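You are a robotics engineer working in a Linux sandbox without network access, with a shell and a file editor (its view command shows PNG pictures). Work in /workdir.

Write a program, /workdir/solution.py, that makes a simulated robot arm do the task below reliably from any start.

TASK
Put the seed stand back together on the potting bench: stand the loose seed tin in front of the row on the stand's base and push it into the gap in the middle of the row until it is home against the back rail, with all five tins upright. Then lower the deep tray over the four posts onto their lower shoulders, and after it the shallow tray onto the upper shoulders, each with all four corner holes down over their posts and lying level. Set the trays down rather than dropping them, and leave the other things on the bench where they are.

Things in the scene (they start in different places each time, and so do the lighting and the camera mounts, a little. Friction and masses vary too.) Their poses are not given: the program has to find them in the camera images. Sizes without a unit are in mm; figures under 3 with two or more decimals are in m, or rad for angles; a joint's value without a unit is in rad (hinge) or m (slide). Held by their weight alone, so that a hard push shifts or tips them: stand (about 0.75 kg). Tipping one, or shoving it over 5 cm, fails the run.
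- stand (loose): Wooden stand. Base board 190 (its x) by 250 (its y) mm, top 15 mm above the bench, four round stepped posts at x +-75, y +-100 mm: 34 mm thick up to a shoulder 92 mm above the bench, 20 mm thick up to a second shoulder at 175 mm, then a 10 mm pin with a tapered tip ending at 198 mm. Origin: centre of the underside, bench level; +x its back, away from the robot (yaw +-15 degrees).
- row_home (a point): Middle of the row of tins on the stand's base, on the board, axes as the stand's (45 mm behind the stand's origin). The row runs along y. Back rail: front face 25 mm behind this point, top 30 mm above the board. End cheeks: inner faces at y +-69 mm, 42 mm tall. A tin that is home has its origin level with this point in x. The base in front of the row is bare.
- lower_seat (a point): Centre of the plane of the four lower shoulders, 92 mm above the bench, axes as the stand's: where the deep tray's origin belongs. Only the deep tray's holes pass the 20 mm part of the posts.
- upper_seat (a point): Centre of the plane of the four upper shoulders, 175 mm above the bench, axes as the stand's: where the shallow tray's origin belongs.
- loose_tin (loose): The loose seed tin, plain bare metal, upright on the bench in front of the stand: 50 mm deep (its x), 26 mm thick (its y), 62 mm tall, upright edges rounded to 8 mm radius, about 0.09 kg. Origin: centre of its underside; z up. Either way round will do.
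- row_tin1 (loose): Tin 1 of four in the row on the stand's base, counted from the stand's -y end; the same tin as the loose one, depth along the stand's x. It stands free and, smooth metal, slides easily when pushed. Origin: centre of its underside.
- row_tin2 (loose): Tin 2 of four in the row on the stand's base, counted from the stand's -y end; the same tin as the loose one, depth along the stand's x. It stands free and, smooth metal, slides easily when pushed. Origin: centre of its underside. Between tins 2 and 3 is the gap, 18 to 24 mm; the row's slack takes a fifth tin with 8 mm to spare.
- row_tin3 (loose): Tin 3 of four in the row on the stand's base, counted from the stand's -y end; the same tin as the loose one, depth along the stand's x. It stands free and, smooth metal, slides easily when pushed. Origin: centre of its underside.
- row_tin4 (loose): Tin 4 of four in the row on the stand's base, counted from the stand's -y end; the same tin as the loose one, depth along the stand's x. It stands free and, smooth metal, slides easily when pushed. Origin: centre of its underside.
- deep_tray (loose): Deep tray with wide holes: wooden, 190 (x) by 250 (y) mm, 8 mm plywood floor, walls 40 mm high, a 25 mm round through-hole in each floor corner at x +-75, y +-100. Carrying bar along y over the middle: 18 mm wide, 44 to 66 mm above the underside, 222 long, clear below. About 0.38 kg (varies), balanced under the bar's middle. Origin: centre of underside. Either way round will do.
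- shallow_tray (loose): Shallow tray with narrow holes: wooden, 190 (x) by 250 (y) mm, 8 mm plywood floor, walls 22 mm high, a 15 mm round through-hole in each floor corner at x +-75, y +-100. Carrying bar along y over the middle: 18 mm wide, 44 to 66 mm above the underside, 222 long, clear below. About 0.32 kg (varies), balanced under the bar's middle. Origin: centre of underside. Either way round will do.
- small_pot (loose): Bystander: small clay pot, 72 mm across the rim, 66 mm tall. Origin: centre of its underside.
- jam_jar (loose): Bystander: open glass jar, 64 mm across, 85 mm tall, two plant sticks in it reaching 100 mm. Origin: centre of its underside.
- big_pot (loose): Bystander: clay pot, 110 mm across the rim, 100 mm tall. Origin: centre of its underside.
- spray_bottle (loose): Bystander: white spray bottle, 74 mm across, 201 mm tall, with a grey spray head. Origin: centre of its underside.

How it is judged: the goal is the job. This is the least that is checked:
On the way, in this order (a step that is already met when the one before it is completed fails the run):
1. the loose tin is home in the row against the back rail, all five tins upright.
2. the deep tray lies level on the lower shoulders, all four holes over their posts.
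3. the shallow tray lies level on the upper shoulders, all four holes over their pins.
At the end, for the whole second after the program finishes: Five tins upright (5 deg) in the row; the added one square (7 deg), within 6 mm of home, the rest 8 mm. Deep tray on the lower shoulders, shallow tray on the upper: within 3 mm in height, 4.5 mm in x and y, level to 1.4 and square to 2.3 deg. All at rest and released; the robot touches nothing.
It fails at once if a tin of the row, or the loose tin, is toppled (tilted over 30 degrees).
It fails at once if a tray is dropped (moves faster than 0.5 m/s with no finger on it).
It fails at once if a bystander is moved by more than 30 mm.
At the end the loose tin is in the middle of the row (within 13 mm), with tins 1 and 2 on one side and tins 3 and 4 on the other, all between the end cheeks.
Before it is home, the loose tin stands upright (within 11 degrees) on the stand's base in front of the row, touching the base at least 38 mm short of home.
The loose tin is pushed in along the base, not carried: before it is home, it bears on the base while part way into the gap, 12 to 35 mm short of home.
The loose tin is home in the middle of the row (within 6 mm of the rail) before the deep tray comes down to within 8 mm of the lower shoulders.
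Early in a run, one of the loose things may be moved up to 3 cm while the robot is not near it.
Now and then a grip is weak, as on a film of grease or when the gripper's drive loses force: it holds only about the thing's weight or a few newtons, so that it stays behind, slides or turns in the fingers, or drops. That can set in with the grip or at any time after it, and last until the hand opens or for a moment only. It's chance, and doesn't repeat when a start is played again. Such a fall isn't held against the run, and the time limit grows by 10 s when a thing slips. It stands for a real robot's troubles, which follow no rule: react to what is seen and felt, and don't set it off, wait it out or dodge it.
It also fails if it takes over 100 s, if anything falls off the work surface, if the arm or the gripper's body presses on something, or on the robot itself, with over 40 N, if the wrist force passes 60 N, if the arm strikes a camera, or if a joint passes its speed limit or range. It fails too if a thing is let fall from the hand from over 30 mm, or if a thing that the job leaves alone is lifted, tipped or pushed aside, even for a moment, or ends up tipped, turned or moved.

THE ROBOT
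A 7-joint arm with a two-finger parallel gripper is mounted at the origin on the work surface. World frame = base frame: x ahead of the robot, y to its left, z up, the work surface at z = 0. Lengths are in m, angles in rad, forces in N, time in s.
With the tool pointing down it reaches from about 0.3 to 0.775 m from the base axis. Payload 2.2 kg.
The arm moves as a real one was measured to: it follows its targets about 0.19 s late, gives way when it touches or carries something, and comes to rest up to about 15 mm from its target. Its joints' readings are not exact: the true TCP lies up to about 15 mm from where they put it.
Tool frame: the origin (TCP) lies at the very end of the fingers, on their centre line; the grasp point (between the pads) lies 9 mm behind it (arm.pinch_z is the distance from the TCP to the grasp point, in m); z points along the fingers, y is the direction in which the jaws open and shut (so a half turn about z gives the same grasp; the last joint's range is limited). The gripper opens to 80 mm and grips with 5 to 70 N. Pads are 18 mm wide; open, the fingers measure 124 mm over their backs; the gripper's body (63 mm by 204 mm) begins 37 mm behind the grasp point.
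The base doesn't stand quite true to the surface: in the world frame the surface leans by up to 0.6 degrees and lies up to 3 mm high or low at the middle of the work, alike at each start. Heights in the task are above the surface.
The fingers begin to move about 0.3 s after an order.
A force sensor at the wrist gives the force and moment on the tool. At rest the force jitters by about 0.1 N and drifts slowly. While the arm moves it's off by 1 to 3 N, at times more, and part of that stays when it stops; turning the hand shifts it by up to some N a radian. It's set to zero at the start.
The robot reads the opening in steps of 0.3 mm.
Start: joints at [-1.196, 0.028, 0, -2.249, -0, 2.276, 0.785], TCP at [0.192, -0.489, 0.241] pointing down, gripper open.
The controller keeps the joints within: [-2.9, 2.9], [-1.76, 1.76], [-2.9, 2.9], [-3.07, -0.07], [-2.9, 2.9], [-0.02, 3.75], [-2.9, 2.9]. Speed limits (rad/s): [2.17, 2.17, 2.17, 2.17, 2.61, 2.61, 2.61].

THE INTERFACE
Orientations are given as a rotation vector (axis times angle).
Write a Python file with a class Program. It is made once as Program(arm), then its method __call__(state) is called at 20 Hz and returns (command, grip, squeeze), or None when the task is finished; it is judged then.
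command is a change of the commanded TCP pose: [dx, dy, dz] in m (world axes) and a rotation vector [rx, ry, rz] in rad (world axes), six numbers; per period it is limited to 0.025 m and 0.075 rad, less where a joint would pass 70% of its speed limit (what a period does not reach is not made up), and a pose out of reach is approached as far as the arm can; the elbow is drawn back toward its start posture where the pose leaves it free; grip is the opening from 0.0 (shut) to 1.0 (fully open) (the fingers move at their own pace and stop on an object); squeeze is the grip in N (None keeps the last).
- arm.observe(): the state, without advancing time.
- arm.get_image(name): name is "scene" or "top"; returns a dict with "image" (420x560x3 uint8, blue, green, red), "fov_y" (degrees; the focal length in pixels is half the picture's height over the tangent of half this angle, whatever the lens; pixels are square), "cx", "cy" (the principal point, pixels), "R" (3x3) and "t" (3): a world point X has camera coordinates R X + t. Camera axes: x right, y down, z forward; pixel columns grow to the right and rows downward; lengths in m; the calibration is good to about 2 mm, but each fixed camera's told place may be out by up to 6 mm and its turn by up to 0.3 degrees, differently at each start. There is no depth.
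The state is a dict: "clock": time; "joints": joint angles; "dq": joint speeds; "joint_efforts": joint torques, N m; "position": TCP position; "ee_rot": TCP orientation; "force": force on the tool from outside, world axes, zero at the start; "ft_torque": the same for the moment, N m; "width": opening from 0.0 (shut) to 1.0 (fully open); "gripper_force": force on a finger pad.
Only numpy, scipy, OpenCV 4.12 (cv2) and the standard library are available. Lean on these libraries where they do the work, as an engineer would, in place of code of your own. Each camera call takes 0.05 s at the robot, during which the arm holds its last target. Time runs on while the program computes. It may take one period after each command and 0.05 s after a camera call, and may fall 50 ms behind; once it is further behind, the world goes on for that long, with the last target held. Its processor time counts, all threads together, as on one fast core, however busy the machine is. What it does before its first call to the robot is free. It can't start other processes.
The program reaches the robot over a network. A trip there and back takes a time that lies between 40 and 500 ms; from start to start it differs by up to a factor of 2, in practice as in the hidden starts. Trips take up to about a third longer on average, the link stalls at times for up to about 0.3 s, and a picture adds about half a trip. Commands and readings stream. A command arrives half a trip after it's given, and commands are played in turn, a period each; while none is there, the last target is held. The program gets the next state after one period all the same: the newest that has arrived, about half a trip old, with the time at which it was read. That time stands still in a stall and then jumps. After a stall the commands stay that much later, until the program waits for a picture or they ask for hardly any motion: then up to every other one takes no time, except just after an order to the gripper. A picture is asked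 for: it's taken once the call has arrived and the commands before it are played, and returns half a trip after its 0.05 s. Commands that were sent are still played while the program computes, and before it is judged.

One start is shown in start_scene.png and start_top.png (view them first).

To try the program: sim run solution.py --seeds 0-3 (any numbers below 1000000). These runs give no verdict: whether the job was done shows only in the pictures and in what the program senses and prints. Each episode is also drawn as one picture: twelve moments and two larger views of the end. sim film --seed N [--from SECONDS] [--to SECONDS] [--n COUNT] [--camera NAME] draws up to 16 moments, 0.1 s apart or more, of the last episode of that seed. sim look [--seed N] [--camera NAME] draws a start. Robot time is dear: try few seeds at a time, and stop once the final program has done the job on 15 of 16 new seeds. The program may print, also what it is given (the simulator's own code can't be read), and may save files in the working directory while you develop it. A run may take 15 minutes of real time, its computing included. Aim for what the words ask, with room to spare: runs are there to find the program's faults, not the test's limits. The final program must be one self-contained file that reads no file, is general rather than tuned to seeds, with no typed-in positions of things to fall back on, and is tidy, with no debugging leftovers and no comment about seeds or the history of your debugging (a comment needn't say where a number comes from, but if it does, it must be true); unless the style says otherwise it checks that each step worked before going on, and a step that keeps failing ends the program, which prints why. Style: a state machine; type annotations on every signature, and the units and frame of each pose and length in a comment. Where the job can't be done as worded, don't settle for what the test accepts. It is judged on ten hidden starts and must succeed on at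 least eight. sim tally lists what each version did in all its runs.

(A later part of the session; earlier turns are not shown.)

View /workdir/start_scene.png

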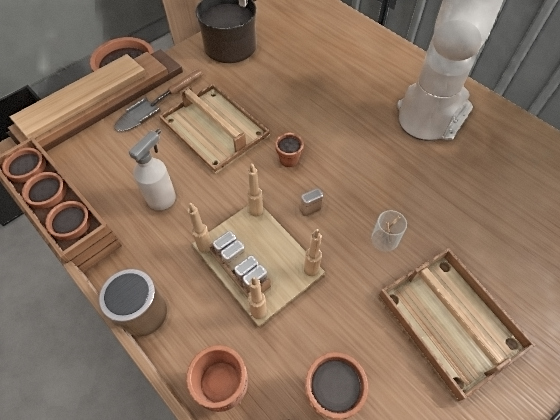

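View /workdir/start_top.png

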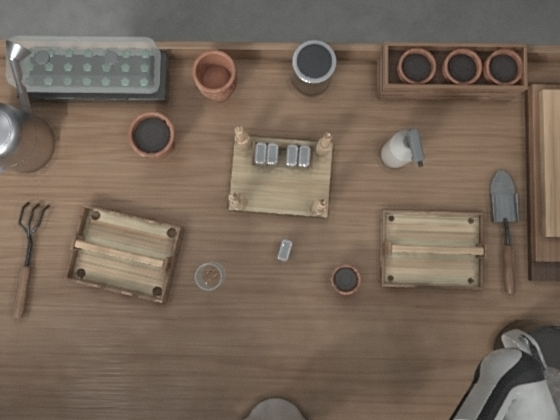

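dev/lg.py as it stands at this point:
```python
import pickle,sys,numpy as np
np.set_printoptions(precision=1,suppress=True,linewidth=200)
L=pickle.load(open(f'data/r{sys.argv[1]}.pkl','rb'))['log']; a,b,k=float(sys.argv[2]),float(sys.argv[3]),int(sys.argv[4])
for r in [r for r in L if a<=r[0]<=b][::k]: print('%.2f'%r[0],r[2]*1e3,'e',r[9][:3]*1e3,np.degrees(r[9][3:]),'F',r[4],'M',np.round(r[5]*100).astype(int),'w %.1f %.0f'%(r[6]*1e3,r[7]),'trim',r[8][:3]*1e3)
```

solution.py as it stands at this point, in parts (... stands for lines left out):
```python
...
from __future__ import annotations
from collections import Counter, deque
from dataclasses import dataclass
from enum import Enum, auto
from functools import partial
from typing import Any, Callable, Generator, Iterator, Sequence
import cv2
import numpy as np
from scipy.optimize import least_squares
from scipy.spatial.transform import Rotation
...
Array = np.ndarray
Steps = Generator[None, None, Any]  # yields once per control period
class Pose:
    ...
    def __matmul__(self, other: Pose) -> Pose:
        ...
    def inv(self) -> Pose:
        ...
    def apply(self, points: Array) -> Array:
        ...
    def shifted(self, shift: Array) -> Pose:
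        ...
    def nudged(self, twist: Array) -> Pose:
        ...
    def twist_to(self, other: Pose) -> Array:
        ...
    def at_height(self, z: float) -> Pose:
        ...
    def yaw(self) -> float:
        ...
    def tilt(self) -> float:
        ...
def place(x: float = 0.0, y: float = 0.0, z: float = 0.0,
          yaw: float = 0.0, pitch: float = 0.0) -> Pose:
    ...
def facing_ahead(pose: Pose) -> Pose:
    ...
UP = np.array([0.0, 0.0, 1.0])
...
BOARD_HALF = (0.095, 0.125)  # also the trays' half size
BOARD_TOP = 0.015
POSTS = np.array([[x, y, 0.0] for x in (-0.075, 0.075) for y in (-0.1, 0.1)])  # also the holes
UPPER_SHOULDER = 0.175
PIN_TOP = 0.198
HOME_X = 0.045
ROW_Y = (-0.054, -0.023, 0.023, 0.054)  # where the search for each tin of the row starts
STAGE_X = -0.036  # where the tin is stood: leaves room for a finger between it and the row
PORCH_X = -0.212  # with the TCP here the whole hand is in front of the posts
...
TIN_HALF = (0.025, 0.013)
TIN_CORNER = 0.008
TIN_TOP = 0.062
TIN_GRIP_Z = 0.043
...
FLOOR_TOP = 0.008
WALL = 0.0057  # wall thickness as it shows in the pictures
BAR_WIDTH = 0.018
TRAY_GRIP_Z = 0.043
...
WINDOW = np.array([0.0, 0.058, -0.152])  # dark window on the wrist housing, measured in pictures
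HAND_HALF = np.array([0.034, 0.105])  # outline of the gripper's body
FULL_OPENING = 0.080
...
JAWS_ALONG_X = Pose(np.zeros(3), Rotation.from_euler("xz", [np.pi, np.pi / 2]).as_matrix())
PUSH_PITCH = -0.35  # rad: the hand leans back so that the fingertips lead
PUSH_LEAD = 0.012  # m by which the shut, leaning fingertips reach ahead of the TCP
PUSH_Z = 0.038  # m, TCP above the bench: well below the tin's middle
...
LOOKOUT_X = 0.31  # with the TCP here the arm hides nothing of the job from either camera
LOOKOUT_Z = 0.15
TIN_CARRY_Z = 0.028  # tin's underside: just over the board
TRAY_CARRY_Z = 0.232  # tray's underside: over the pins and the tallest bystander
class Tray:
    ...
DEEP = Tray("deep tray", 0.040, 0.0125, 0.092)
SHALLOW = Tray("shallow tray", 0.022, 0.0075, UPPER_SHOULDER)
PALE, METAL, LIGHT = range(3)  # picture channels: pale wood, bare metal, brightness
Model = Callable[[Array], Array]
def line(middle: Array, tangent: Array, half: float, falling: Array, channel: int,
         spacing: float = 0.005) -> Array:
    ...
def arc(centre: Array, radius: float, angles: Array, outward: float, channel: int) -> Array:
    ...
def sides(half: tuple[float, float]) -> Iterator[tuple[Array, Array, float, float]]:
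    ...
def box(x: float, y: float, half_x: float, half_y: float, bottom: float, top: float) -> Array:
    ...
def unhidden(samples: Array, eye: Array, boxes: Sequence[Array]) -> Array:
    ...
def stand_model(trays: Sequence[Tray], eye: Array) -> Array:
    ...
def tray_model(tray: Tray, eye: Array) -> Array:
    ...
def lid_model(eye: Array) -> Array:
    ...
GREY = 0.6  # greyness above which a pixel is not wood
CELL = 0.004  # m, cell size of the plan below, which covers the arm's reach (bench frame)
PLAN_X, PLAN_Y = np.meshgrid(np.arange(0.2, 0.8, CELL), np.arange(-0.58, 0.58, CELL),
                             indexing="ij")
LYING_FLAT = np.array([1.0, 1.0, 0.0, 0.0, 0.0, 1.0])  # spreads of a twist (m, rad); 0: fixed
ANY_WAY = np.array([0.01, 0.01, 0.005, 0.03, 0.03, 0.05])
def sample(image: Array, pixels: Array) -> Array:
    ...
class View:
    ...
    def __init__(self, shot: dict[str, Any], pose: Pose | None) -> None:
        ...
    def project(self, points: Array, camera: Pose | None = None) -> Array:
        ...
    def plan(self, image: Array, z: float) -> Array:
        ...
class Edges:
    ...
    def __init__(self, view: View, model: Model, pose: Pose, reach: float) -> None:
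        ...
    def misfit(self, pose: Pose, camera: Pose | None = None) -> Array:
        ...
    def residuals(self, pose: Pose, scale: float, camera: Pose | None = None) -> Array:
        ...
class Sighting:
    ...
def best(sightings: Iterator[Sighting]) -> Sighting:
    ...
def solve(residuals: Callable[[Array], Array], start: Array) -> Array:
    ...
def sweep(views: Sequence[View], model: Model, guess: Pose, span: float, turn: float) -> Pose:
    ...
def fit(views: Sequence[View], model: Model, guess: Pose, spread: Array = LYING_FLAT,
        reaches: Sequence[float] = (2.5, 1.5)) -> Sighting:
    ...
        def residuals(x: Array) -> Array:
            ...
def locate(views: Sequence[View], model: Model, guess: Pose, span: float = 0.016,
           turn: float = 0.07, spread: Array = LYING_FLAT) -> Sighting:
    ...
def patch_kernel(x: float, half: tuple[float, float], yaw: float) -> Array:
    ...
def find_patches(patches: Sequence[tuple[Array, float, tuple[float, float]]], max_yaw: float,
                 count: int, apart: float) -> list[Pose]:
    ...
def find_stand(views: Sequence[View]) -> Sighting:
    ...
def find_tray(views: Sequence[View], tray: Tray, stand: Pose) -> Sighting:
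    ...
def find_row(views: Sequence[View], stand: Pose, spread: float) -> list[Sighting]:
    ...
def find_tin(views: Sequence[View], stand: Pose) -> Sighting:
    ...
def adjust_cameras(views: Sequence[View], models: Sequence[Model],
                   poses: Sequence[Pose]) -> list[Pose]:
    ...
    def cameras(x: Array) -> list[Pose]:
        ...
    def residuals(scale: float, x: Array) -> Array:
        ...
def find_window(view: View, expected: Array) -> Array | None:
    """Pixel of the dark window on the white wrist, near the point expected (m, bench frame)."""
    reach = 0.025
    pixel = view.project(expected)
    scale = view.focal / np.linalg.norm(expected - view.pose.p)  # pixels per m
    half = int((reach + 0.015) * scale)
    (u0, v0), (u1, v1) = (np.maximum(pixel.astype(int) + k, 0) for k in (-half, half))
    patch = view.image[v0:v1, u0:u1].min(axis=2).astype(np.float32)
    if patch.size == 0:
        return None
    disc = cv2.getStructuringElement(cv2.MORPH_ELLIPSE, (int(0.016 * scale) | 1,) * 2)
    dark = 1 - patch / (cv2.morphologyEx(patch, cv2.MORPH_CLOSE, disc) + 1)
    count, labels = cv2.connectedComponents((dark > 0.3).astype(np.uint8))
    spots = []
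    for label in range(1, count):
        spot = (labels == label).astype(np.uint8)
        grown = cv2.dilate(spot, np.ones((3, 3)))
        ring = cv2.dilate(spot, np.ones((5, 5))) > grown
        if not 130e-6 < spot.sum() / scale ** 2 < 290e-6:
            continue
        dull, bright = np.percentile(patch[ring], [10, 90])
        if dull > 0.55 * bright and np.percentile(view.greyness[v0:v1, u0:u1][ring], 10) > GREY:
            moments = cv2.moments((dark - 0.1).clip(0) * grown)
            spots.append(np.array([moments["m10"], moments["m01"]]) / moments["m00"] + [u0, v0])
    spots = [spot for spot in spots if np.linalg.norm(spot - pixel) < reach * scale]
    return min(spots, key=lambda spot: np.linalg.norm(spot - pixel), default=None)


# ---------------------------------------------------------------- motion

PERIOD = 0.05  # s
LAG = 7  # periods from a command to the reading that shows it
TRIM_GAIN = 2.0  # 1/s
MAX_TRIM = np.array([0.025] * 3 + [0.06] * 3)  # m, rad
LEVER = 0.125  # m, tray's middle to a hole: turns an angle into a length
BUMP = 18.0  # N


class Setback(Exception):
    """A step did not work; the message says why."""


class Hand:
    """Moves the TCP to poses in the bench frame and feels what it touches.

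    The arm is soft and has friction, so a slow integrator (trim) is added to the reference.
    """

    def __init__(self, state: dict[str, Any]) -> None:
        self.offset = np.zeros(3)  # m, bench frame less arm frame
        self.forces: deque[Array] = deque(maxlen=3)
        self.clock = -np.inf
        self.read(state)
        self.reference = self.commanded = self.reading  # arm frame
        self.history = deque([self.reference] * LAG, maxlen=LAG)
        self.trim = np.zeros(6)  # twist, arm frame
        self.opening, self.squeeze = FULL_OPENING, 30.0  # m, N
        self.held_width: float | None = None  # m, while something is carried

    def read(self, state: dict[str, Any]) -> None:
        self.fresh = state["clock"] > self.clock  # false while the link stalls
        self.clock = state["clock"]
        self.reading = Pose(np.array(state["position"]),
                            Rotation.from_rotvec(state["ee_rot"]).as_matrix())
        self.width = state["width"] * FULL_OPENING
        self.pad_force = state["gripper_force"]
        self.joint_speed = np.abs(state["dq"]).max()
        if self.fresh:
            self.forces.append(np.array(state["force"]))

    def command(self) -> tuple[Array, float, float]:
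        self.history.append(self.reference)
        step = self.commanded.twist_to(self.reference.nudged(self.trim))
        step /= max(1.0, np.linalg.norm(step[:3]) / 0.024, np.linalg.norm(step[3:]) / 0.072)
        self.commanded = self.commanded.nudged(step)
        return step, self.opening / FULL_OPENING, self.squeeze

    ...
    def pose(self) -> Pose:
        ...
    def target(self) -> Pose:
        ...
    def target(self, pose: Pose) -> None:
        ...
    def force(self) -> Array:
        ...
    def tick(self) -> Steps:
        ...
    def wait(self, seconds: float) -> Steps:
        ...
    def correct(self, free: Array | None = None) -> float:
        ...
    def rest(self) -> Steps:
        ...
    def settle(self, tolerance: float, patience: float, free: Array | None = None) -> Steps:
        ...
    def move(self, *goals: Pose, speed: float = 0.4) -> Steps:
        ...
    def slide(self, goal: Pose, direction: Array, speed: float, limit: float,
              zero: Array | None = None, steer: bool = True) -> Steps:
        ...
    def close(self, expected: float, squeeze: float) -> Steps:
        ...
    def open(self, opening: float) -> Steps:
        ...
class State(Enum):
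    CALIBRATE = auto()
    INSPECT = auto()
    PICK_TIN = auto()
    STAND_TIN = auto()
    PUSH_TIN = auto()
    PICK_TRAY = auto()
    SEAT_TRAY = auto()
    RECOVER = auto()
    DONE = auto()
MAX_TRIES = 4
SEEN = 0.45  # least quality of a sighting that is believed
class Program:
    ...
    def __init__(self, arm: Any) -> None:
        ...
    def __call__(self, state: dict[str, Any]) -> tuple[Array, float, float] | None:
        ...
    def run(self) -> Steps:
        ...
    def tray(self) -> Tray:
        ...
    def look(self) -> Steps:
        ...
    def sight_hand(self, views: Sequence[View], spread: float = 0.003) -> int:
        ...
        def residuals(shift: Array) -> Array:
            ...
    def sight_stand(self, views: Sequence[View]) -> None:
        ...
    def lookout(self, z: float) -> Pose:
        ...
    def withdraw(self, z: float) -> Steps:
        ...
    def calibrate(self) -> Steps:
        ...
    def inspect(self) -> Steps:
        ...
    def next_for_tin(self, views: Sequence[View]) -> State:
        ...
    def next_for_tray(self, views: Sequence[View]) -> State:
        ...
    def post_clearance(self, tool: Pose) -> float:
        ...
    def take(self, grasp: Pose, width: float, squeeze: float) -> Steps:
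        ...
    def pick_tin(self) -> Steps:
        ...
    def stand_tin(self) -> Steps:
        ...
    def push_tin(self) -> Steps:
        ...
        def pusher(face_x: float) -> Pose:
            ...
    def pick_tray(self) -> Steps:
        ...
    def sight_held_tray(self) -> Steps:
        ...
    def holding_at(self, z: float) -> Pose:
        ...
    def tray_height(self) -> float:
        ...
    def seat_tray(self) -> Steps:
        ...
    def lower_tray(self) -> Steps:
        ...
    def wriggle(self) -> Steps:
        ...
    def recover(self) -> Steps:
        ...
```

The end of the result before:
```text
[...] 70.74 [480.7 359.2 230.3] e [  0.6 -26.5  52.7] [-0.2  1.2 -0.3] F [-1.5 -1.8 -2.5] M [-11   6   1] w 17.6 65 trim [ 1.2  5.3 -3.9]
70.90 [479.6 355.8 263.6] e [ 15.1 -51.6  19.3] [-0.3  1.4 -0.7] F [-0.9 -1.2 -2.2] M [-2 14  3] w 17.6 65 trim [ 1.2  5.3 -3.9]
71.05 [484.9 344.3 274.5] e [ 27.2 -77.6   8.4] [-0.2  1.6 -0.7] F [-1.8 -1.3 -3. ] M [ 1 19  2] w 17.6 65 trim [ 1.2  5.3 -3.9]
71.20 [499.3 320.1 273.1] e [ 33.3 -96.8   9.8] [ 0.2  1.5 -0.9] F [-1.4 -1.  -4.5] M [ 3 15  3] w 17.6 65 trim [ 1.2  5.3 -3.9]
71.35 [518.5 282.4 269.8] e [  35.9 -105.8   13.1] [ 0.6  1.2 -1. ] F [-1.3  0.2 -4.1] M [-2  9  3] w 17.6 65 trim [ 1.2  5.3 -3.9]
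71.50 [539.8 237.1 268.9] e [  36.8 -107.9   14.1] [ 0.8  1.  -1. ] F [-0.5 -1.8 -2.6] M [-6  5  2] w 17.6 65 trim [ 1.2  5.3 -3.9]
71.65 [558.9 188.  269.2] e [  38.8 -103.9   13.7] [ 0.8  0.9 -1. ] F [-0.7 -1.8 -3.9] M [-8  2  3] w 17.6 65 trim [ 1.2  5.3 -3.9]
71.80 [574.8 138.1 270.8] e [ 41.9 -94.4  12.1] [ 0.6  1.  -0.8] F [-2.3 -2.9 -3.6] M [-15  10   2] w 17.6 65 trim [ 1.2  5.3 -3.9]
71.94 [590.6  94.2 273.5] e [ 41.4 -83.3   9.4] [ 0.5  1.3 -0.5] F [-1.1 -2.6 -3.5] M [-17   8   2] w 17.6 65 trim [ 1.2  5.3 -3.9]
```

```bash
cd /workdir; cat > dev/fr.py <<'E'
import pickle,numpy as np,cv2
from scipy.spatial.transform import Rotation as Rot
np.set_printoptions(precision=2,suppress=True,linewidth=190)
DH=[(0,.333,0),(0,0,-1),(0,.316,1),(.0825,0,1),(-.0825,.384,-1),(0,0,1),(.088,0,1)]
def fk(q,L=.107+.1122):
    p=np.zeros(3);R=np.eye(3);P=[];Z=[]
    for (a,d,al),t in zip(DH,q):
        p=p+R[:,0]*a; R=R@Rot.from_euler('XZ',[al*np.pi/2,t]).as_matrix(); p=p+R[:,2]*d; P.append(p);Z.append(R[:,2])
    e=p+R[:,2]*L; Z=np.array(Z); return e,np.vstack([np.cross(Z,e-np.array(P)).T,Z.T])
Kq=np.diag([40,30,50,25,35,25,10.]);Dq=np.diag([4,6,5,5,3,2,1.]);Kx=np.diag([400]*3+[15]*3);Dx=np.diag([37]*3+[2]*3)
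img=np.full((800,1750,3),255,np.uint8)
for r,f in enumerate(('e0','e1')):
    log,_=pickle.load(open(f'data/{f}.pkl','rb')); T=[];V=[]
    if f=='e1': log=[l for l in log if l[0]['clock']<17.5]
    print(fk(log[200][0]['joints'])[0]-log[200][0]['position'])
    for i in range(5,len(log)):
        st=log[i][0]; c=log[i-4]; q=st['joints']
        if abs(st['clock']-c[0]['clock']-.2)>.03: continue
        e=np.r_[c[1]-st['position'],(Rot.from_rotvec(c[2])*Rot.from_rotvec(st['ee_rot']).inv()).as_rotvec()]
        J=fk(q)[1]; Jf=fk(q,.107)[1]; K=Kq+Jf.T@Kx@Jf; D=Dq+Jf.T@Dx@Jf
        Ki=np.linalg.inv(K); dq=Ki@J.T@np.linalg.solve(J@Ki@J.T,e)
        T.append(K@dq-D@st['dq']); V.append(st['dq'])
    T=np.array(T);V=np.array(V)
    for j in range(7):
        x0,y0=125+250*j,200+400*r; cv2.line(img,(x0-120,y0),(x0+120,y0),(200,200,200)); cv2.line(img,(x0,y0-190),(x0,y0+190),(200,200,200))
        for k in(-1,1): cv2.line(img,(x0-120,y0+k*80),(x0+120,y0+k*80),(220,220,255))
        for v,t in zip(V[:,j],T[:,j]):
            if abs(v)<.24 and abs(t)<2.4: cv2.circle(img,(int(x0+v*500),int(y0-t*80)),1,(0,0,0),-1)
        m=(abs(V[:,j])>.01)&(abs(V).max(1)<.25); print(f,j+1,m.sum(),np.median((T[:,j]*np.sign(V[:,j]))[m]).round(2) if m.any() else '', 'rest range',np.percentile(T[abs(V).max(1)<.01,j],[2,98]))
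cv2.imwrite('pics/a.png',img)
E
python3 dev/fr.py
```

View /workdir/pics/a.png

```text
[-0. -0.  0.]
e0 1 77 0.11 rest range [-0.5   0.28]
e0 2 91 0.56 rest range [-0.22  0.65]
e0 3 86 -0.2 rest range [-0.46  0.35]
e0 4 84 0.79 rest range [-1.12  0.64]
e0 5 19 0.05 rest range [-0.55  0.34]
e0 6 45 0.69 rest range [-1.03  0.57]
e0 7 40 0.37 rest range [-0.38  0.05]
[ 0. -0. -0.]
e1 1 73 0.21 rest range [-0.18  0.68]
e1 2 51 0.12 rest range [-1.2   0.16]
e1 3 76 -0.77 rest range [-0.72  0.63]
e1 4 39 0.65 rest range [-1.04  0.29]
e1 5 29 0.41 rest range [-0.6   0.46]
e1 6 26 0.6 rest range [-0.09  0.57]
e1 7 40 0.38 rest range [-0.36  0.46]
```

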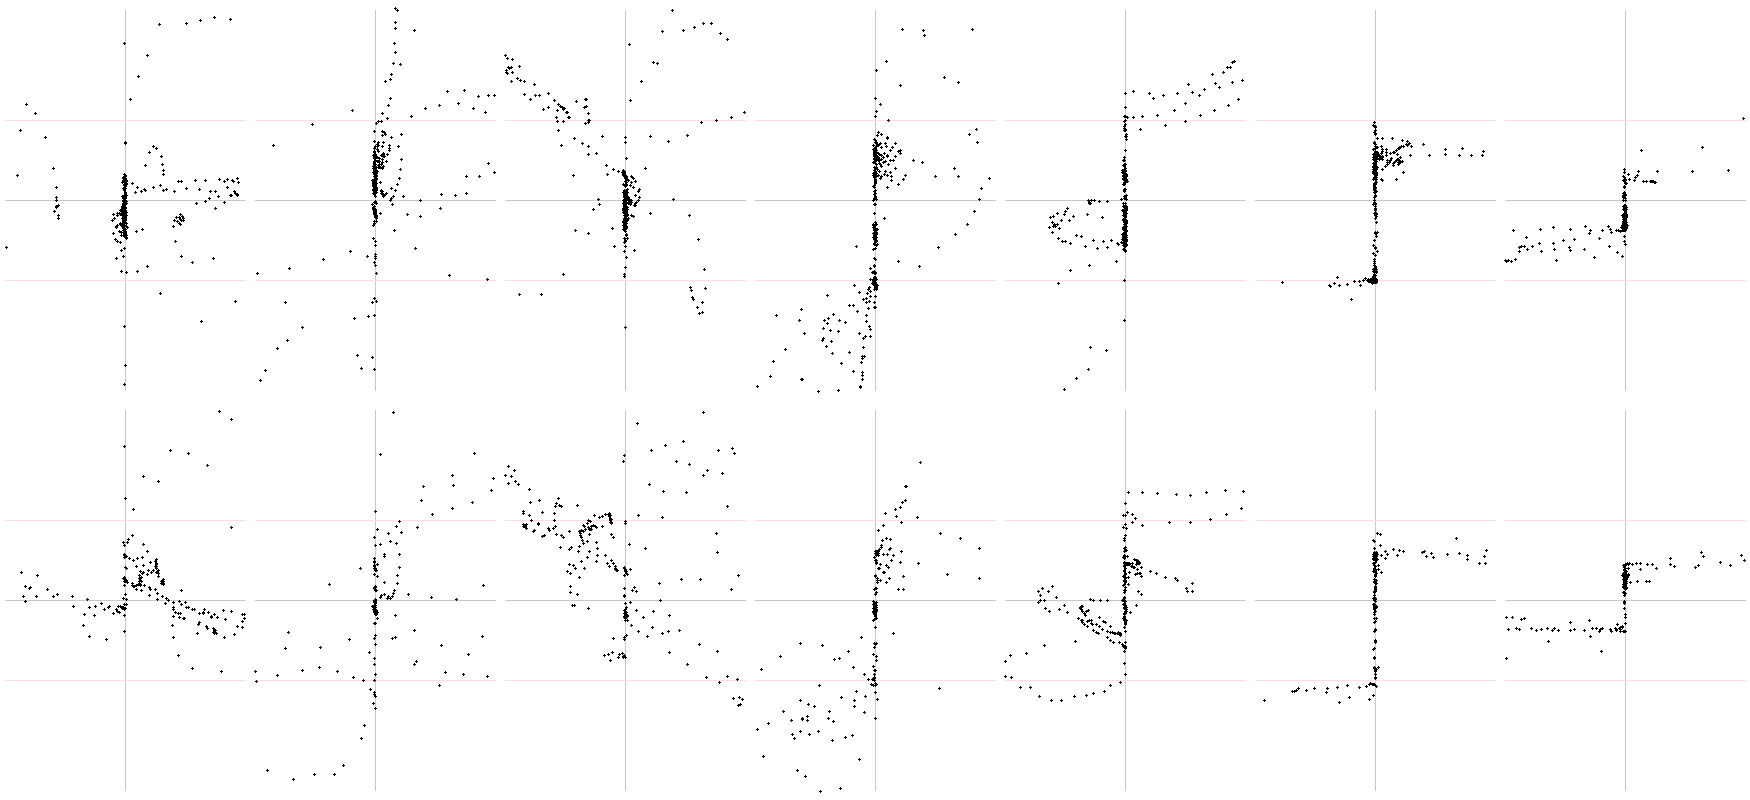

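```bash
cd /workdir; cp solution.py dev/v1.py; python3 - <<'E'
s=open('solution.py').read()
a=s.index("PERIOD = 0.05"); b=s.index("class Setback")
s=s[:a]+'''PERIOD = 0.05  # s
LAG = 7  # periods from a command to the reading that shows it
TRIM_GAIN = 1.2  # 1/s
MAX_TRIM = np.array([0.025] * 3 + [0.06] * 3)  # m, rad
LEVER = 0.125  # m, tray's middle to a hole: turns an angle into a length
BUMP = 18.0  # N

# The arm's links (modified Denavit-Hartenberg: a in m, d in m, alpha in quarter turns), and a
# spring and friction model that matches its recorded tracking errors.
LINKS = ((0, 0.333, 0), (0, 0, -1), (0, 0.316, 1), (0.0825, 0, 1), (-0.0825, 0.384, -1),
         (0, 0, 1), (0.088, 0, 1))
FLANGE, TCP = 0.107, 0.2192  # m along the last joint's axis
JOINT_STIFFNESS = np.diag([40.0, 30, 50, 25, 35, 25, 10])  # N m/rad
FLANGE_STIFFNESS = np.diag([400.0] * 3 + [15.0] * 3)  # N/m, N m/rad
FRICTION = np.array([0.3, 0.45, 0.3, 0.75, 0.4, 0.7, 0.32])  # N m, kept on the low side
FRICTION_BIAS = np.array([0, 0, 0, -0.25, 0, -0.22, 0])  # N m
FRICTION_RAMP = np.array([0.001, 0.001, 0.001, 0.002, 0.003, 0.003, 0.003])  # rad


def jacobians(joints: Array) -> list[Array]:
    """Twist (arm frame) per joint angle, of the flange and of the TCP."""
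    link, origins, axes = Pose(np.zeros(3), np.eye(3)), [], []
    for (a, d, alpha), angle in zip(LINKS, joints):
        turn = Rotation.from_euler("XZ", [alpha * np.pi / 2, angle]).as_matrix()
        link = link @ Pose(np.array([a, 0, 0]) + d * turn[:, 2], turn)
        origins.append(link.p)
        axes.append(link.R[:, 2])
    return [np.c_[np.cross(axes, link.apply(length * UP) - origins), axes].T
            for length in (FLANGE, TCP)]


def assistance(joints: Array, error: Array, load: float) -> Array:
    """Twist of the target that bears the load (N) and undoes the friction against the error."""
    flange, tcp = jacobians(joints)
    way = np.clip(np.linalg.pinv(tcp) @ error / FRICTION_RAMP, -1, 1)
    torque = FRICTION * way + FRICTION_BIAS + load * tcp[2]
    return tcp @ np.linalg.solve(JOINT_STIFFNESS + flange.T @ FLANGE_STIFFNESS @ flange, torque)


'''+s[b:]
s=s.replace('''    The arm is soft and has friction, so a slow integrator (trim) is added to the reference.
''','''    The arm is soft and has friction: the command is the reference, plus the assistance that a
    model of the arm asks for, plus a slow integrator (trim) for what the model misses.
''')
s=s.replace('''        self.held_width: float | None = None  # m, while something is carried
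''','''        self.held_width: float | None = None  # m, while something is carried
        self.load = 0.0  # N
''')
s=s.replace('''        self.width = state["width"] * FULL_OPENING
''','''        self.joints = np.array(state["joints"])
        self.width = state["width"] * FULL_OPENING
''')
s=s.replace('''        step = self.commanded.twist_to(self.reference.nudged(self.trim))
''','''        assist = assistance(self.joints, self.reading.twist_to(self.reference), self.load)
        step = self.commanded.twist_to(self.reference.nudged(self.trim + assist))
''')
open('solution.py','w').write(s)
E
cat > dev/fake.py <<'E'
import sys; sys.path.insert(0,'.')
import solution as S
from solution import *
np.set_printoptions(precision=1,suppress=True,linewidth=190)
Kq,Kx=S.JOINT_STIFFNESS,S.FLANGE_STIFFNESS;Dq=np.diag([4,6,5,5,3,2,1.]);Dx=np.diag([37]*3+[2]*3)
def fk(q):
    l=Pose(np.zeros(3),np.eye(3))
    for (a,d,al),t in zip(LINKS,q):
        r=Rotation.from_euler("XZ",[al*np.pi/2,t]).as_matrix(); l=l@Pose(np.array([a,0,0])+d*r[:,2],r)
    return l@place(z=TCP,yaw=-np.pi/4)
def sim(script,seed,delay=3,wt=3.9):
    rng=np.random.default_rng(seed); F=np.array([.35,.55,.35,.9,.5,.81,.38])*rng.uniform(.8,1.25,7); B=np.array([0,.1,0,-.3,0,-.23,0])
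    q=np.array([.4,.05,.1,-2.2,0,2.27,-.3]); qd=q.copy(); v=np.zeros(7); cmd=fk(q); t=0; Q=deque([np.zeros(6)]*delay)
    def st(): p=fk(q); return dict(clock=t,position=p.p,ee_rot=Rotation.from_matrix(p.R).as_rotvec(),joints=q.copy(),dq=v.copy(),width=1,gripper_force=0,force=np.zeros(3))
    h=Hand(st()); h.load=3.7; out=[]; g=script(h,out)
    for _ in g:
        Q.append(h.command()[0]); cmd=cmd.nudged(Q.popleft()); q0=qd.copy()
        for _ in range(2): qd=qd+np.linalg.pinv(jacobians(qd)[1])@fk(qd).twist_to(cmd)
        Jf,J=jacobians(q); K=Kq+Jf.T@Kx@Jf; D=Dq+Jf.T@Dx@Jf; M=np.diag([.4,.7,.4,.3,.1,.1,.1])+3.5*Jf[:3].T@Jf[:3]; dt=.01; A=M+dt*D
        for k in range(5):
            b=M@v+dt*(K@(q0+(qd-q0)*(k+1)/5-q)-B-wt*J[2])
            for it in range(12):
                for j in range(7):
                    r=b[j]-A[j]@v+A[j,j]*v[j]; v[j]=np.sign(r)*max(abs(r)-dt*F[j],0)/A[j,j]
            q=q+dt*v
        t+=.05; h.read(st()); e=h.pose.twist_to(h.target); out.append((t,h.pose.p[2],e))
    return out
def script(h,out):
    P=lambda z,d=0:place(.64+d,-.02-d,z,.2+d)@JAWS_ALONG_X
    yield from h.move(P(.275)); yield from h.rest(); yield from h.wait(.3)
    yield from h.slide(P(.249,.003),-UP,.025,5); yield from h.settle(.0012,2,UP); yield from h.slide(P(.2,.003),-UP,.025,5)
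def test(n):
    R=[]
    for seed in range(5):
        o=sim(script,seed,delay=2+seed%3); e=np.array([x[2] for x in o if .212<x[1]<.243]); R.append(np.r_[abs(e[:,:2]).max(0)*1e3,abs(e[:,3:]).max(0)*57,o[-1][0]])
    print(n,np.mean(R,0),np.max(R,0))
if __name__=='__main__':
    F0=S.FRICTION.copy(); R0=S.FRICTION_RAMP.copy()
    for f,k,r in ((0,2,1),(1,1.2,1),(1,.6,1),(1,2,1),(1,1.2,2.5),(1.2,1.2,1),(1.2,1.2,2.5),(.8,1.2,1)):
        S.FRICTION=F0*f; S.TRIM_GAIN=k; S.FRICTION_RAMP=R0*r; test((f,k,r))
E
OMP_NUM_THREADS=1 python3 dev/fake.py
```

```text
(0, 2, 1) [3.8 0.5 0.  0.1 0.1 6. ] [4.8 0.7 0.1 0.2 0.1 6.3]
(1, 1.2, 1) [0.1 0.4 0.1 0.  0.1 5.5] [0.3 0.5 0.1 0.  0.2 5.6]
(1, 0.6, 1) [0.3 0.4 0.1 0.1 0.1 5.5] [0.6 0.5 0.1 0.1 0.1 5.6]
(1, 2, 1) [0.3 0.4 0.1 0.1 0.1 5.5] [0.8 0.5 0.1 0.1 0.2 5.6]
(1, 1.2, 2.5) [0.1 0.4 0.1 0.  0.2 5.4] [0.3 0.7 0.1 0.  0.2 5.5]
(1.2, 1.2, 1) [0.2 0.5 0.1 0.  0.1 5.6] [0.4 0.5 0.1 0.  0.2 5.8]
(1.2, 1.2, 2.5) [0.2 0.4 0.1 0.1 0.1 5.5] [0.3 0.7 0.1 0.1 0.2 5.8]
(0.8, 1.2, 1) [0.4 0.5 0.1 0.  0.1 5.6] [1.5 0.6 0.1 0.1 0.2 6.5]
```

```bash
cd /workdir; cat > dev/ld.py <<'E'
import pickle,sys,time; sys.path.insert(0,'.')
from solution import *
np.set_printoptions(precision=1,suppress=True,linewidth=190)
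def f6(p): return np.r_[p.p*1e3,Rotation.from_matrix(p.R).as_euler('xyz',degrees=True)]
def looks(i):
    S=pickle.load(open(f'data/r{i}.pkl','rb'))['shots']; out=[]
    cams=[Pose(*c) for c in S[-1]['cams']]
    for a,b in zip(S[::2],S[1::2]): out.append((b,[View(a,cams[0]),View(b,cams[1])]))
    return out
def draw(v,model,pose,centre=None,w=90,k=5):
    m=Edges(v,model,pose,1.5); a=cv2.resize(v.image,None,fx=k,fy=k,interpolation=2)
    for u in v.project(pose.apply(m.points)): cv2.circle(a,tuple(((u+.5)*k).astype(int).tolist()),1,(0,0,255),-1)
    for u in m.pixels[m.weights>0]: cv2.circle(a,tuple(((u+.5)*k).astype(int).tolist()),1,(255,255,0),-1)
    c=v.project(pose.p+[0,0,.04]); return cv2.getRectSubPix(a,(2*w*k,2*w*k),tuple((c*k).tolist()))
E
cat > dev/t8.py <<'E'
from ld import *
L=looks(0); ims=[]
S0=Pose(*[s for s,v in L if s['state']=='pick_tray'][0]['stand'])
for s,V in L:
    if s['state']=='inspect' and s['clock']>50:
        for tr in ([],[DEEP]):
            m=partial(stand_model,tr); g=locate(V,m,S0); print(s['clock'],len(tr),f6(S0.inv()@g.pose),g.quality,[f6(S0.inv()@fit([v],m,S0).pose)[[0,1,5]] for v in V])
        if not ims: ims=[draw(v,m,S0) for v in V]
cv2.imwrite('pics/a.png',np.hstack(ims))
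E
PYTHONPATH=dev python3 dev/t8.py
```

View /workdir/pics/a.png

```text
Traceback (most recent call last):
  File "/workdir/dev/t8.py", line 1, in <module>
    from ld import *
  File "/workdir/dev/ld.py", line 2, in <module>
    from solution import *
  File "/workdir/solution.py", line 20, in <module>
    import cv2
ModuleNotFoundError: No module named 'cv2'
```

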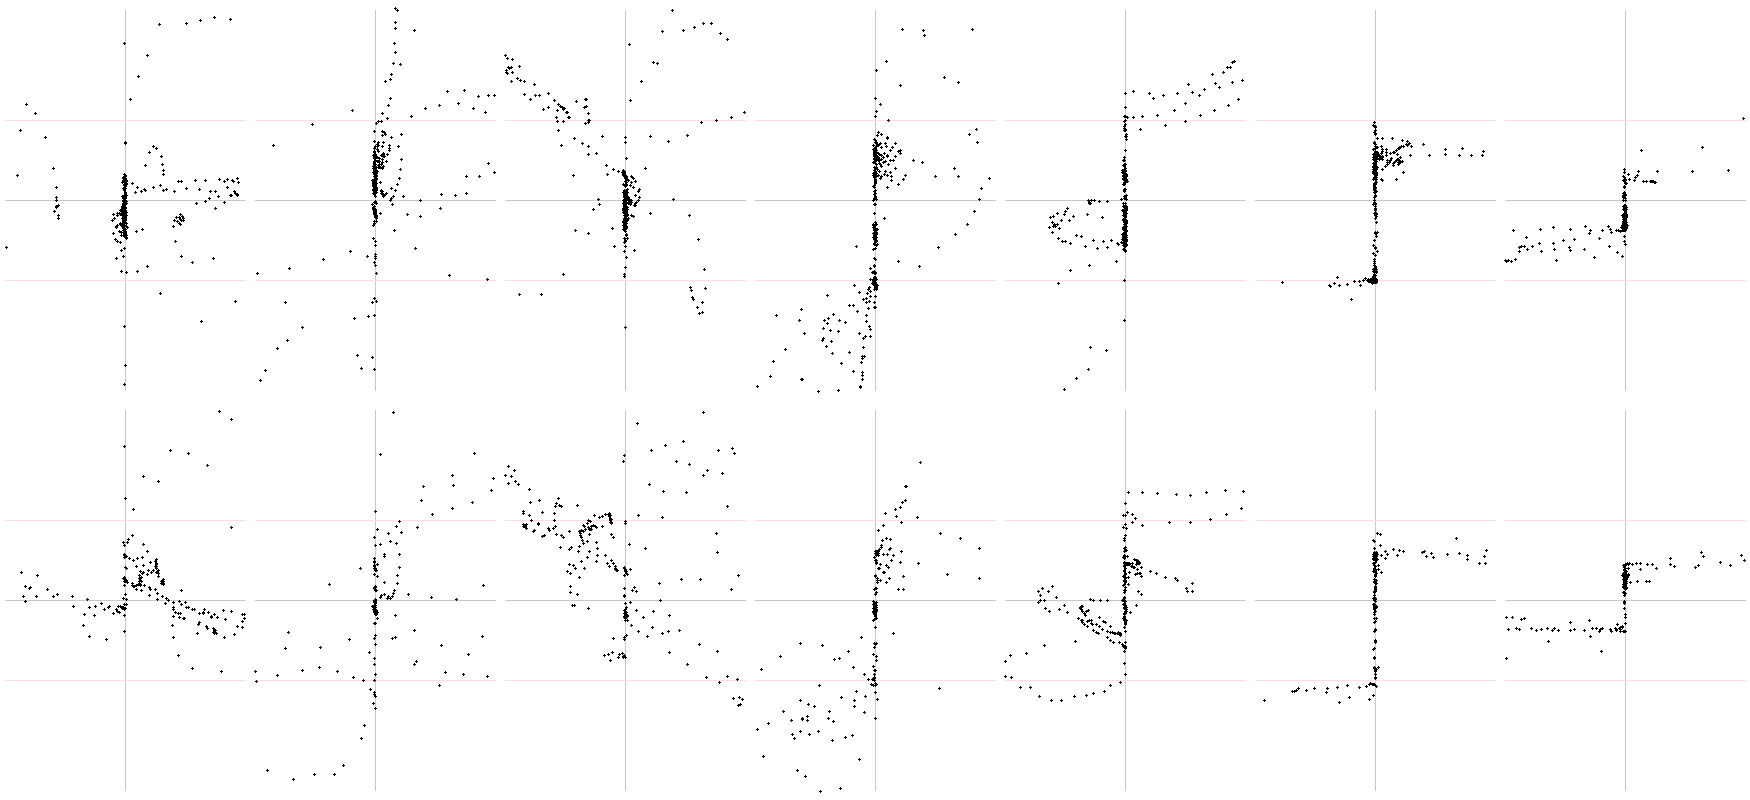

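```bash
cd /workdir; python3 dev/t8.py
```

View /workdir/pics/a.png

```text
52.4 0 [-0.6  2.   0.   0.   0.  -0.2] 0.4600760456273764 [array([-1.1,  5.5,  0. ]), array([ 0.2,  1.6, -0.2])]
52.4 1 [-1.   1.4  0.   0.   0.  -0.3] 0.9431818181818182 [array([-1.1, -2.4,  0. ]), array([-2.7,  1.9, -1.3])]
63.3583 0 [-0.6  2.2  0.   0.   0.  -0.3] 0.46387832699619774 [array([-1. ,  5.5, -0.1]), array([ 0.1,  1.8, -0.2])]
63.3583 1 [-1.   1.7  0.   0.   0.  -0.4] 0.9318181818181818 [array([-1. , -2.4, -0.1]), array([-2.7,  2. , -1.3])]
83.0 0 [-1.   1.5  0.   0.   0.  -0.2] 0.38022813688212925 [array([-1.2,  0.7,  0.1]), array([-2.8,  2.1, -1.4])]
83.0 1 [-1.   1.6  0.   0.   0.  -0.3] 0.9204545454545454 [array([-1.1, -2.8,  0. ]), array([-2.7,  2.1, -1.3])]
```

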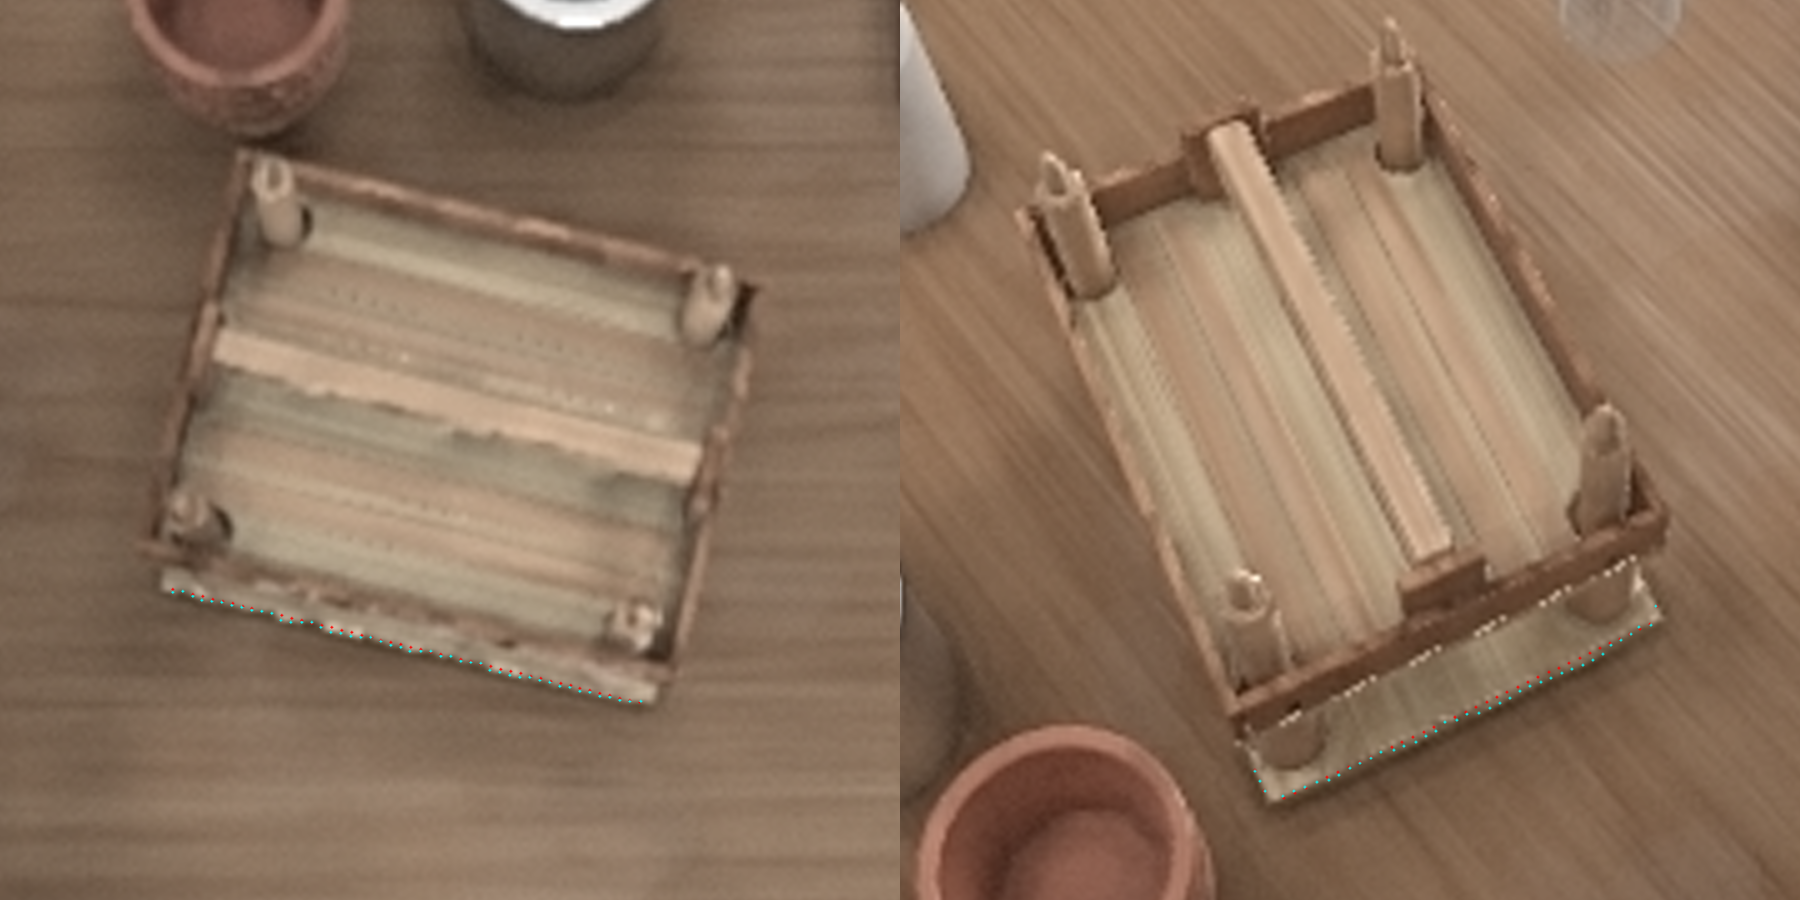

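```bash
cd /workdir; cat > dev/t9.py <<'E'
from ld import *
L=looks(int(sys.argv[1])); ims=[]
for s,V in L:
    H=Pose(*s['hand']); tray=(DEEP,SHALLOW)[min(1,s['seated'])]; m=partial(tray_model,tray)
    if s['state'] in('pick_tray','seat_tray'):
        X=H.apply(WINDOW); w=[find_window(v,X) for v in V]
        print(round(s['clock'],1),s['state'],'win px',[None if a is None else a-v.project(X) for a,v in zip(w,V)])
        if s['state']=='pick_tray':
            g=(H@JAWS_ALONG_X.inv()).at_height(0); r=locate(V,m,g); print('   ',f6(g.inv()@r.pose),r.quality,[f6(r.pose.inv()@fit([v],m,r.pose).pose)[[0,1,5]] for v in V])
        else:
            g=H@JAWS_ALONG_X.inv()@place(z=-.043); r=locate(V,m,g,.012,.04,ANY_WAY); print('   ',f6(g.inv()@r.pose),r.quality,[f6(r.pose.inv()@fit([v],m,r.pose).pose)[[0,1,5]] for v in V])
        ims.append(np.hstack([draw(v,m,r.pose,k=3,w=100) for v in V]))
cv2.imwrite('pics/a.png',np.vstack(ims[-2:]))
E
python3 dev/t9.py 0; python3 dev/lg.py 0 72 75 6
```

View /workdir/pics/a.png

```text
34.9 pick_tray win px [array([-2.2, -1.1]), array([0.4, 1.6])]
    [-2.  -1.4  0.  -0.  -0.  -1. ] 0.7801724137931034 [array([ 1.3, -0.5,  0.5]), array([-0.1, -0.1, -0. ])]
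42.4 seat_tray win px [None, array([0.7, 0.9])]
    [-4.8  1.6  0.5  0.5  0.1  0.3] 0.6211453744493393 [array([-0.2,  0.3, -0.1]), array([ 0.1, -0.7,  0. ])]
56.3 pick_tray win px [array([2.5, 1.1]), array([-1.1, -2.4])]
    [-3.9 -0.3  0.1 -0.  -0.  -0.5] 0.5849056603773585 [array([ 2.3,  0.3, -0.4]), array([-0.7, -0.2, -0.3])]
65.8 pick_tray win px [array([-0. , -0.1]), array([0.3, 0.1])]
    [-1.9  2.4  0.  -0.  -0.  -0.9] 0.7720588235294118 [array([ 0.8, -0.1,  0. ]), array([-0.3, -0.1, -0.1])]
74.2 seat_tray win px [None, array([0.7, 2.7])]
    [-2.6  7.4  0.2  1.2  0.5  0.3] 0.7815126050420168 [array([ 0. ,  0.3, -0.2]), array([ 0.1, -0. ,  0.2])]
72.00 [597.1  77.3 274.2] e [ 39.  -75.3   8.7] [ 0.4  1.4 -0.3] F [-1.3 -3.  -2.5] M [-18   9   2] w 17.6 65 trim [ 1.2  5.3 -3.9]
72.29 [627.1   9.4 274.1] e [ 20.  -30.7   8.8] [0.5 1.3 0.8] F [-1.  -2.4 -3.4] M [-21   7   2] w 17.6 65 trim [ 1.2  5.3 -3.9]
72.59 [644.1 -21.2 271.6] e [ 3.  -0.2 11.2] [0.7 1.1 1.5] F [-1.1 -3.3 -3.6] M [-24   5   2] w 17.6 65 trim [ 1.2  5.3 -3.9]
72.90 [646.7 -16.6 271.3] e [ 0.4 -4.8 11.6] [0.3 1.1 1.1] F [-1.4 -1.6 -3.4] M [-8 10  2] w 17.6 65 trim [ 1.2  5.3 -3.9]
73.20 [647.  -16.1 271.2] e [ 0.1 -5.3 11.7] [-0.   1.1  1.1] F [-1.3 -2.  -3.4] M [-14  10   2] w 17.6 65 trim [ 1.2  5.3 -3.9]
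73.49 [647.2 -15.7 271. ] e [-0.1 -5.7 11.9] [-0.3  1.1  1.1] F [-1.3 -2.3 -3.5] M [-15  11   2] w 17.6 65 trim [ 1.2  5.3 -3.9]
73.80 [647.3 -15.  270.8] e [-0.2 -6.4 12.1] [-0.6  1.1  1.1] F [-1.5 -1.9 -3.4] M [-16   9   2] w 17.6 65 trim [ 1.2  5.3 -3.9]
74.10 [647.5 -14.5 270.7] e [-0.3 -6.9 12.2] [-0.9  1.1  1.1] F [-1.4 -2.1 -3.3] M [-17  11   2] w 17.6 65 trim [ 1.2  5.3 -3.9]
74.96 [647.5 -16.  270.6] e [ -1.6 -12.6   5.1] [-1.8  1.   0.7] F [-1.8 -1.7 -3.8] M [-14  11   3] w 17.6 65 trim [ 0.9  1.2 -3.9]
```

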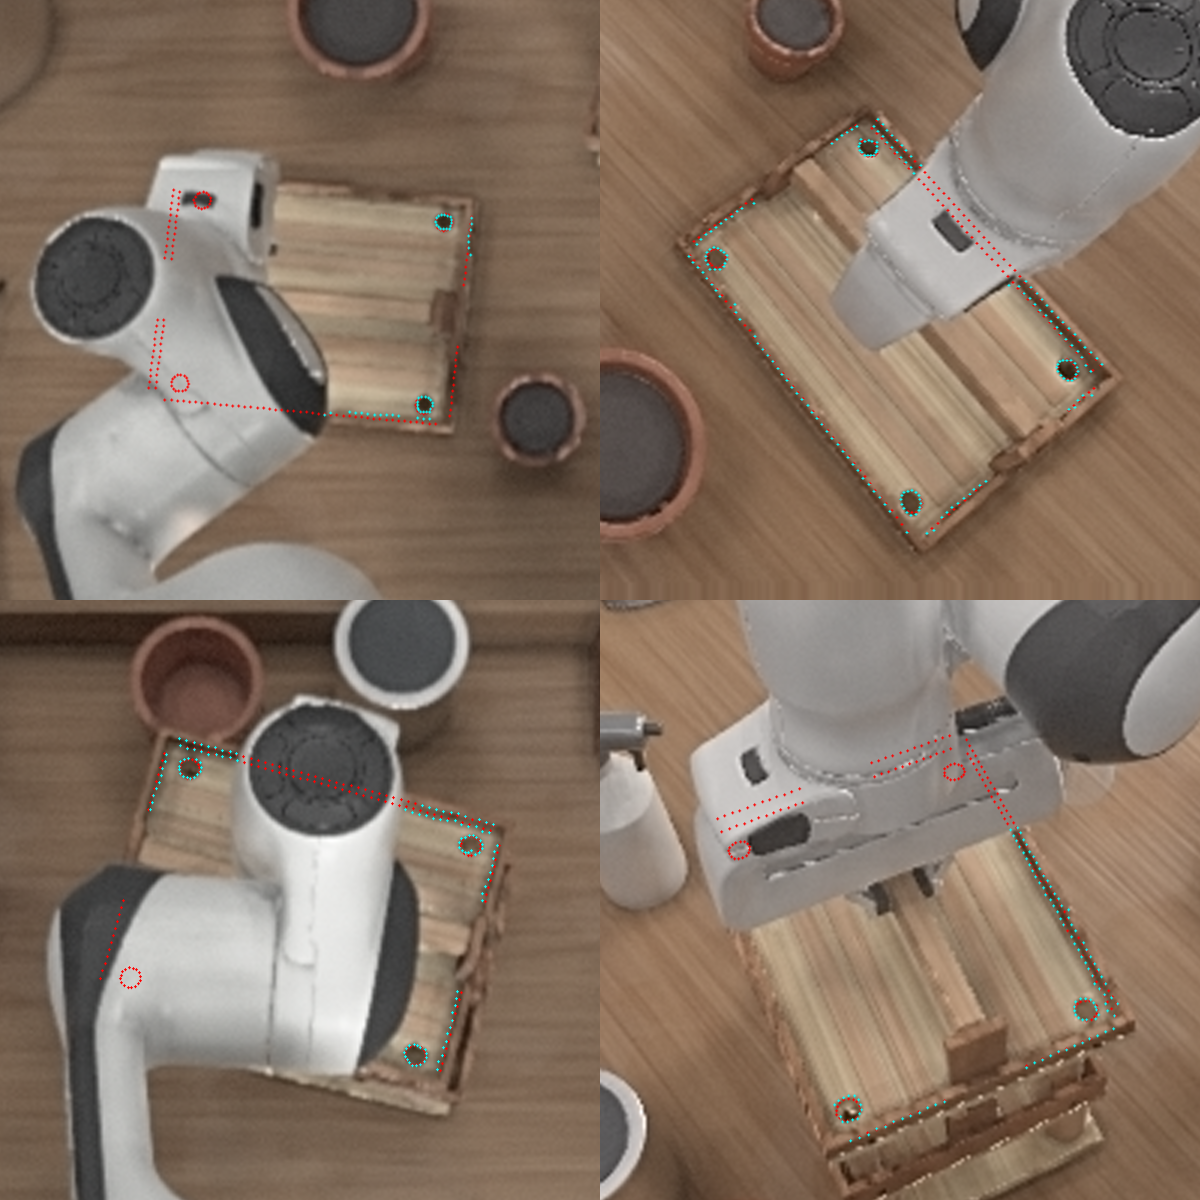

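```bash
cd /workdir; cat > dev/t10.py <<'E'
from ld import *
init=pickle.load(open('data/init.pkl','rb'))
def ring(r0,r1):
    u,v=np.mgrid[-14:15,-14:15]*CELL; d=np.hypot(u,v); a=((d>=r0)&(d<r1))*1.; o=((d>=r1+.004)&(d<r1+.014))*1.; return (a/a.sum()-o/o.sum()).astype(np.float32)
for i in range(12):
    d=pickle.load(open(f'data/c{i}.pkl','rb')); C,Q=init[i]; v=View(d['top'],Pose(C[0].p,C[0].R)); Q=[Pose(q.p,q.R) for q in Q]; out=[]
    zone=(abs(PLAN_X-.37)<.06)&(abs(abs(PLAN_Y)-.16)<.06); side=0
    for z,k,r in((.06,ring(0,.027),.036),(.085,ring(.026,.034),.032)):
        s=cv2.filter2D(v.plan(v.greyness.clip(0,1),z),-1,k)*zone*(PLAN_Y*side<=0); j=np.unravel_index(s.argmax(),s.shape); p=np.array([PLAN_X[j],PLAN_Y[j],0]); side=p[1]
        gap=min(np.linalg.norm((abs(q.inv().apply(p)[:2])-BOARD_HALF).clip(0))-r for q in Q[1:])
        out+=[p[:2]*1e3,'stand',Q[0].inv().apply(p)[:2]*1e3,'traygap %.0f |'%(gap*1e3)]
    print(i,*out)
E
python3 dev/t10.py
```

```text
0 [380. 160.] stand [-301.4  113.9] traygap 37 | [ 376. -148.] stand [-230.4 -185.9] traygap 70 |
1 [ 372. -144.] stand [-300.7 -122.1] traygap 18 | [368. 144.] stand [-240.5  159.6] traygap 97 |
2 [368. 160.] stand [-289.7  120.4] traygap 42 | [ 376. -140.] stand [-221.2 -171.8] traygap 85 |
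3 [372. 156.] stand [-242.7  191.4] traygap 46 | [ 380. -156.] stand [-247.8 -120.7] traygap 19 |
4 [ 368. -156.] stand [-248.5 -214.4] traygap 68 | [372. 144.] stand [-307.1   79.9] traygap 51 |
5 [368. 136.] stand [-294.9   78.7] traygap 71 | [ 372. -156.] stand [-259.9 -211.3] traygap 75 |
6 [368. 160.] stand [-284.7  158.4] traygap 40 | [ 380. -148.] stand [-253.7 -148.3] traygap 51 |
7 [ 360. -140.] stand [-255.5 -213.7] traygap 50 | [360. 156.] stand [-295.9   79.6] traygap 26 |
8 [ 368. -164.] stand [-292.5 -164.9] traygap 35 | [376. 156.] stand [-238.8  150.7] traygap 34 |
9 [ 376. -160.] stand [-295.2 -102.6] traygap 63 | [380. 136.] stand [-250.6  190.1] traygap 85 |
10 [ 372. -156.] stand [-258.9 -178.8] traygap 18 | [368. 140.] stand [-315.   111.9] traygap 49 |
11 [ 376. -152.] stand [-203.8 -201.8] traygap 62 | [360. 156.] stand [-290.4   94.3] traygap 33 |
```

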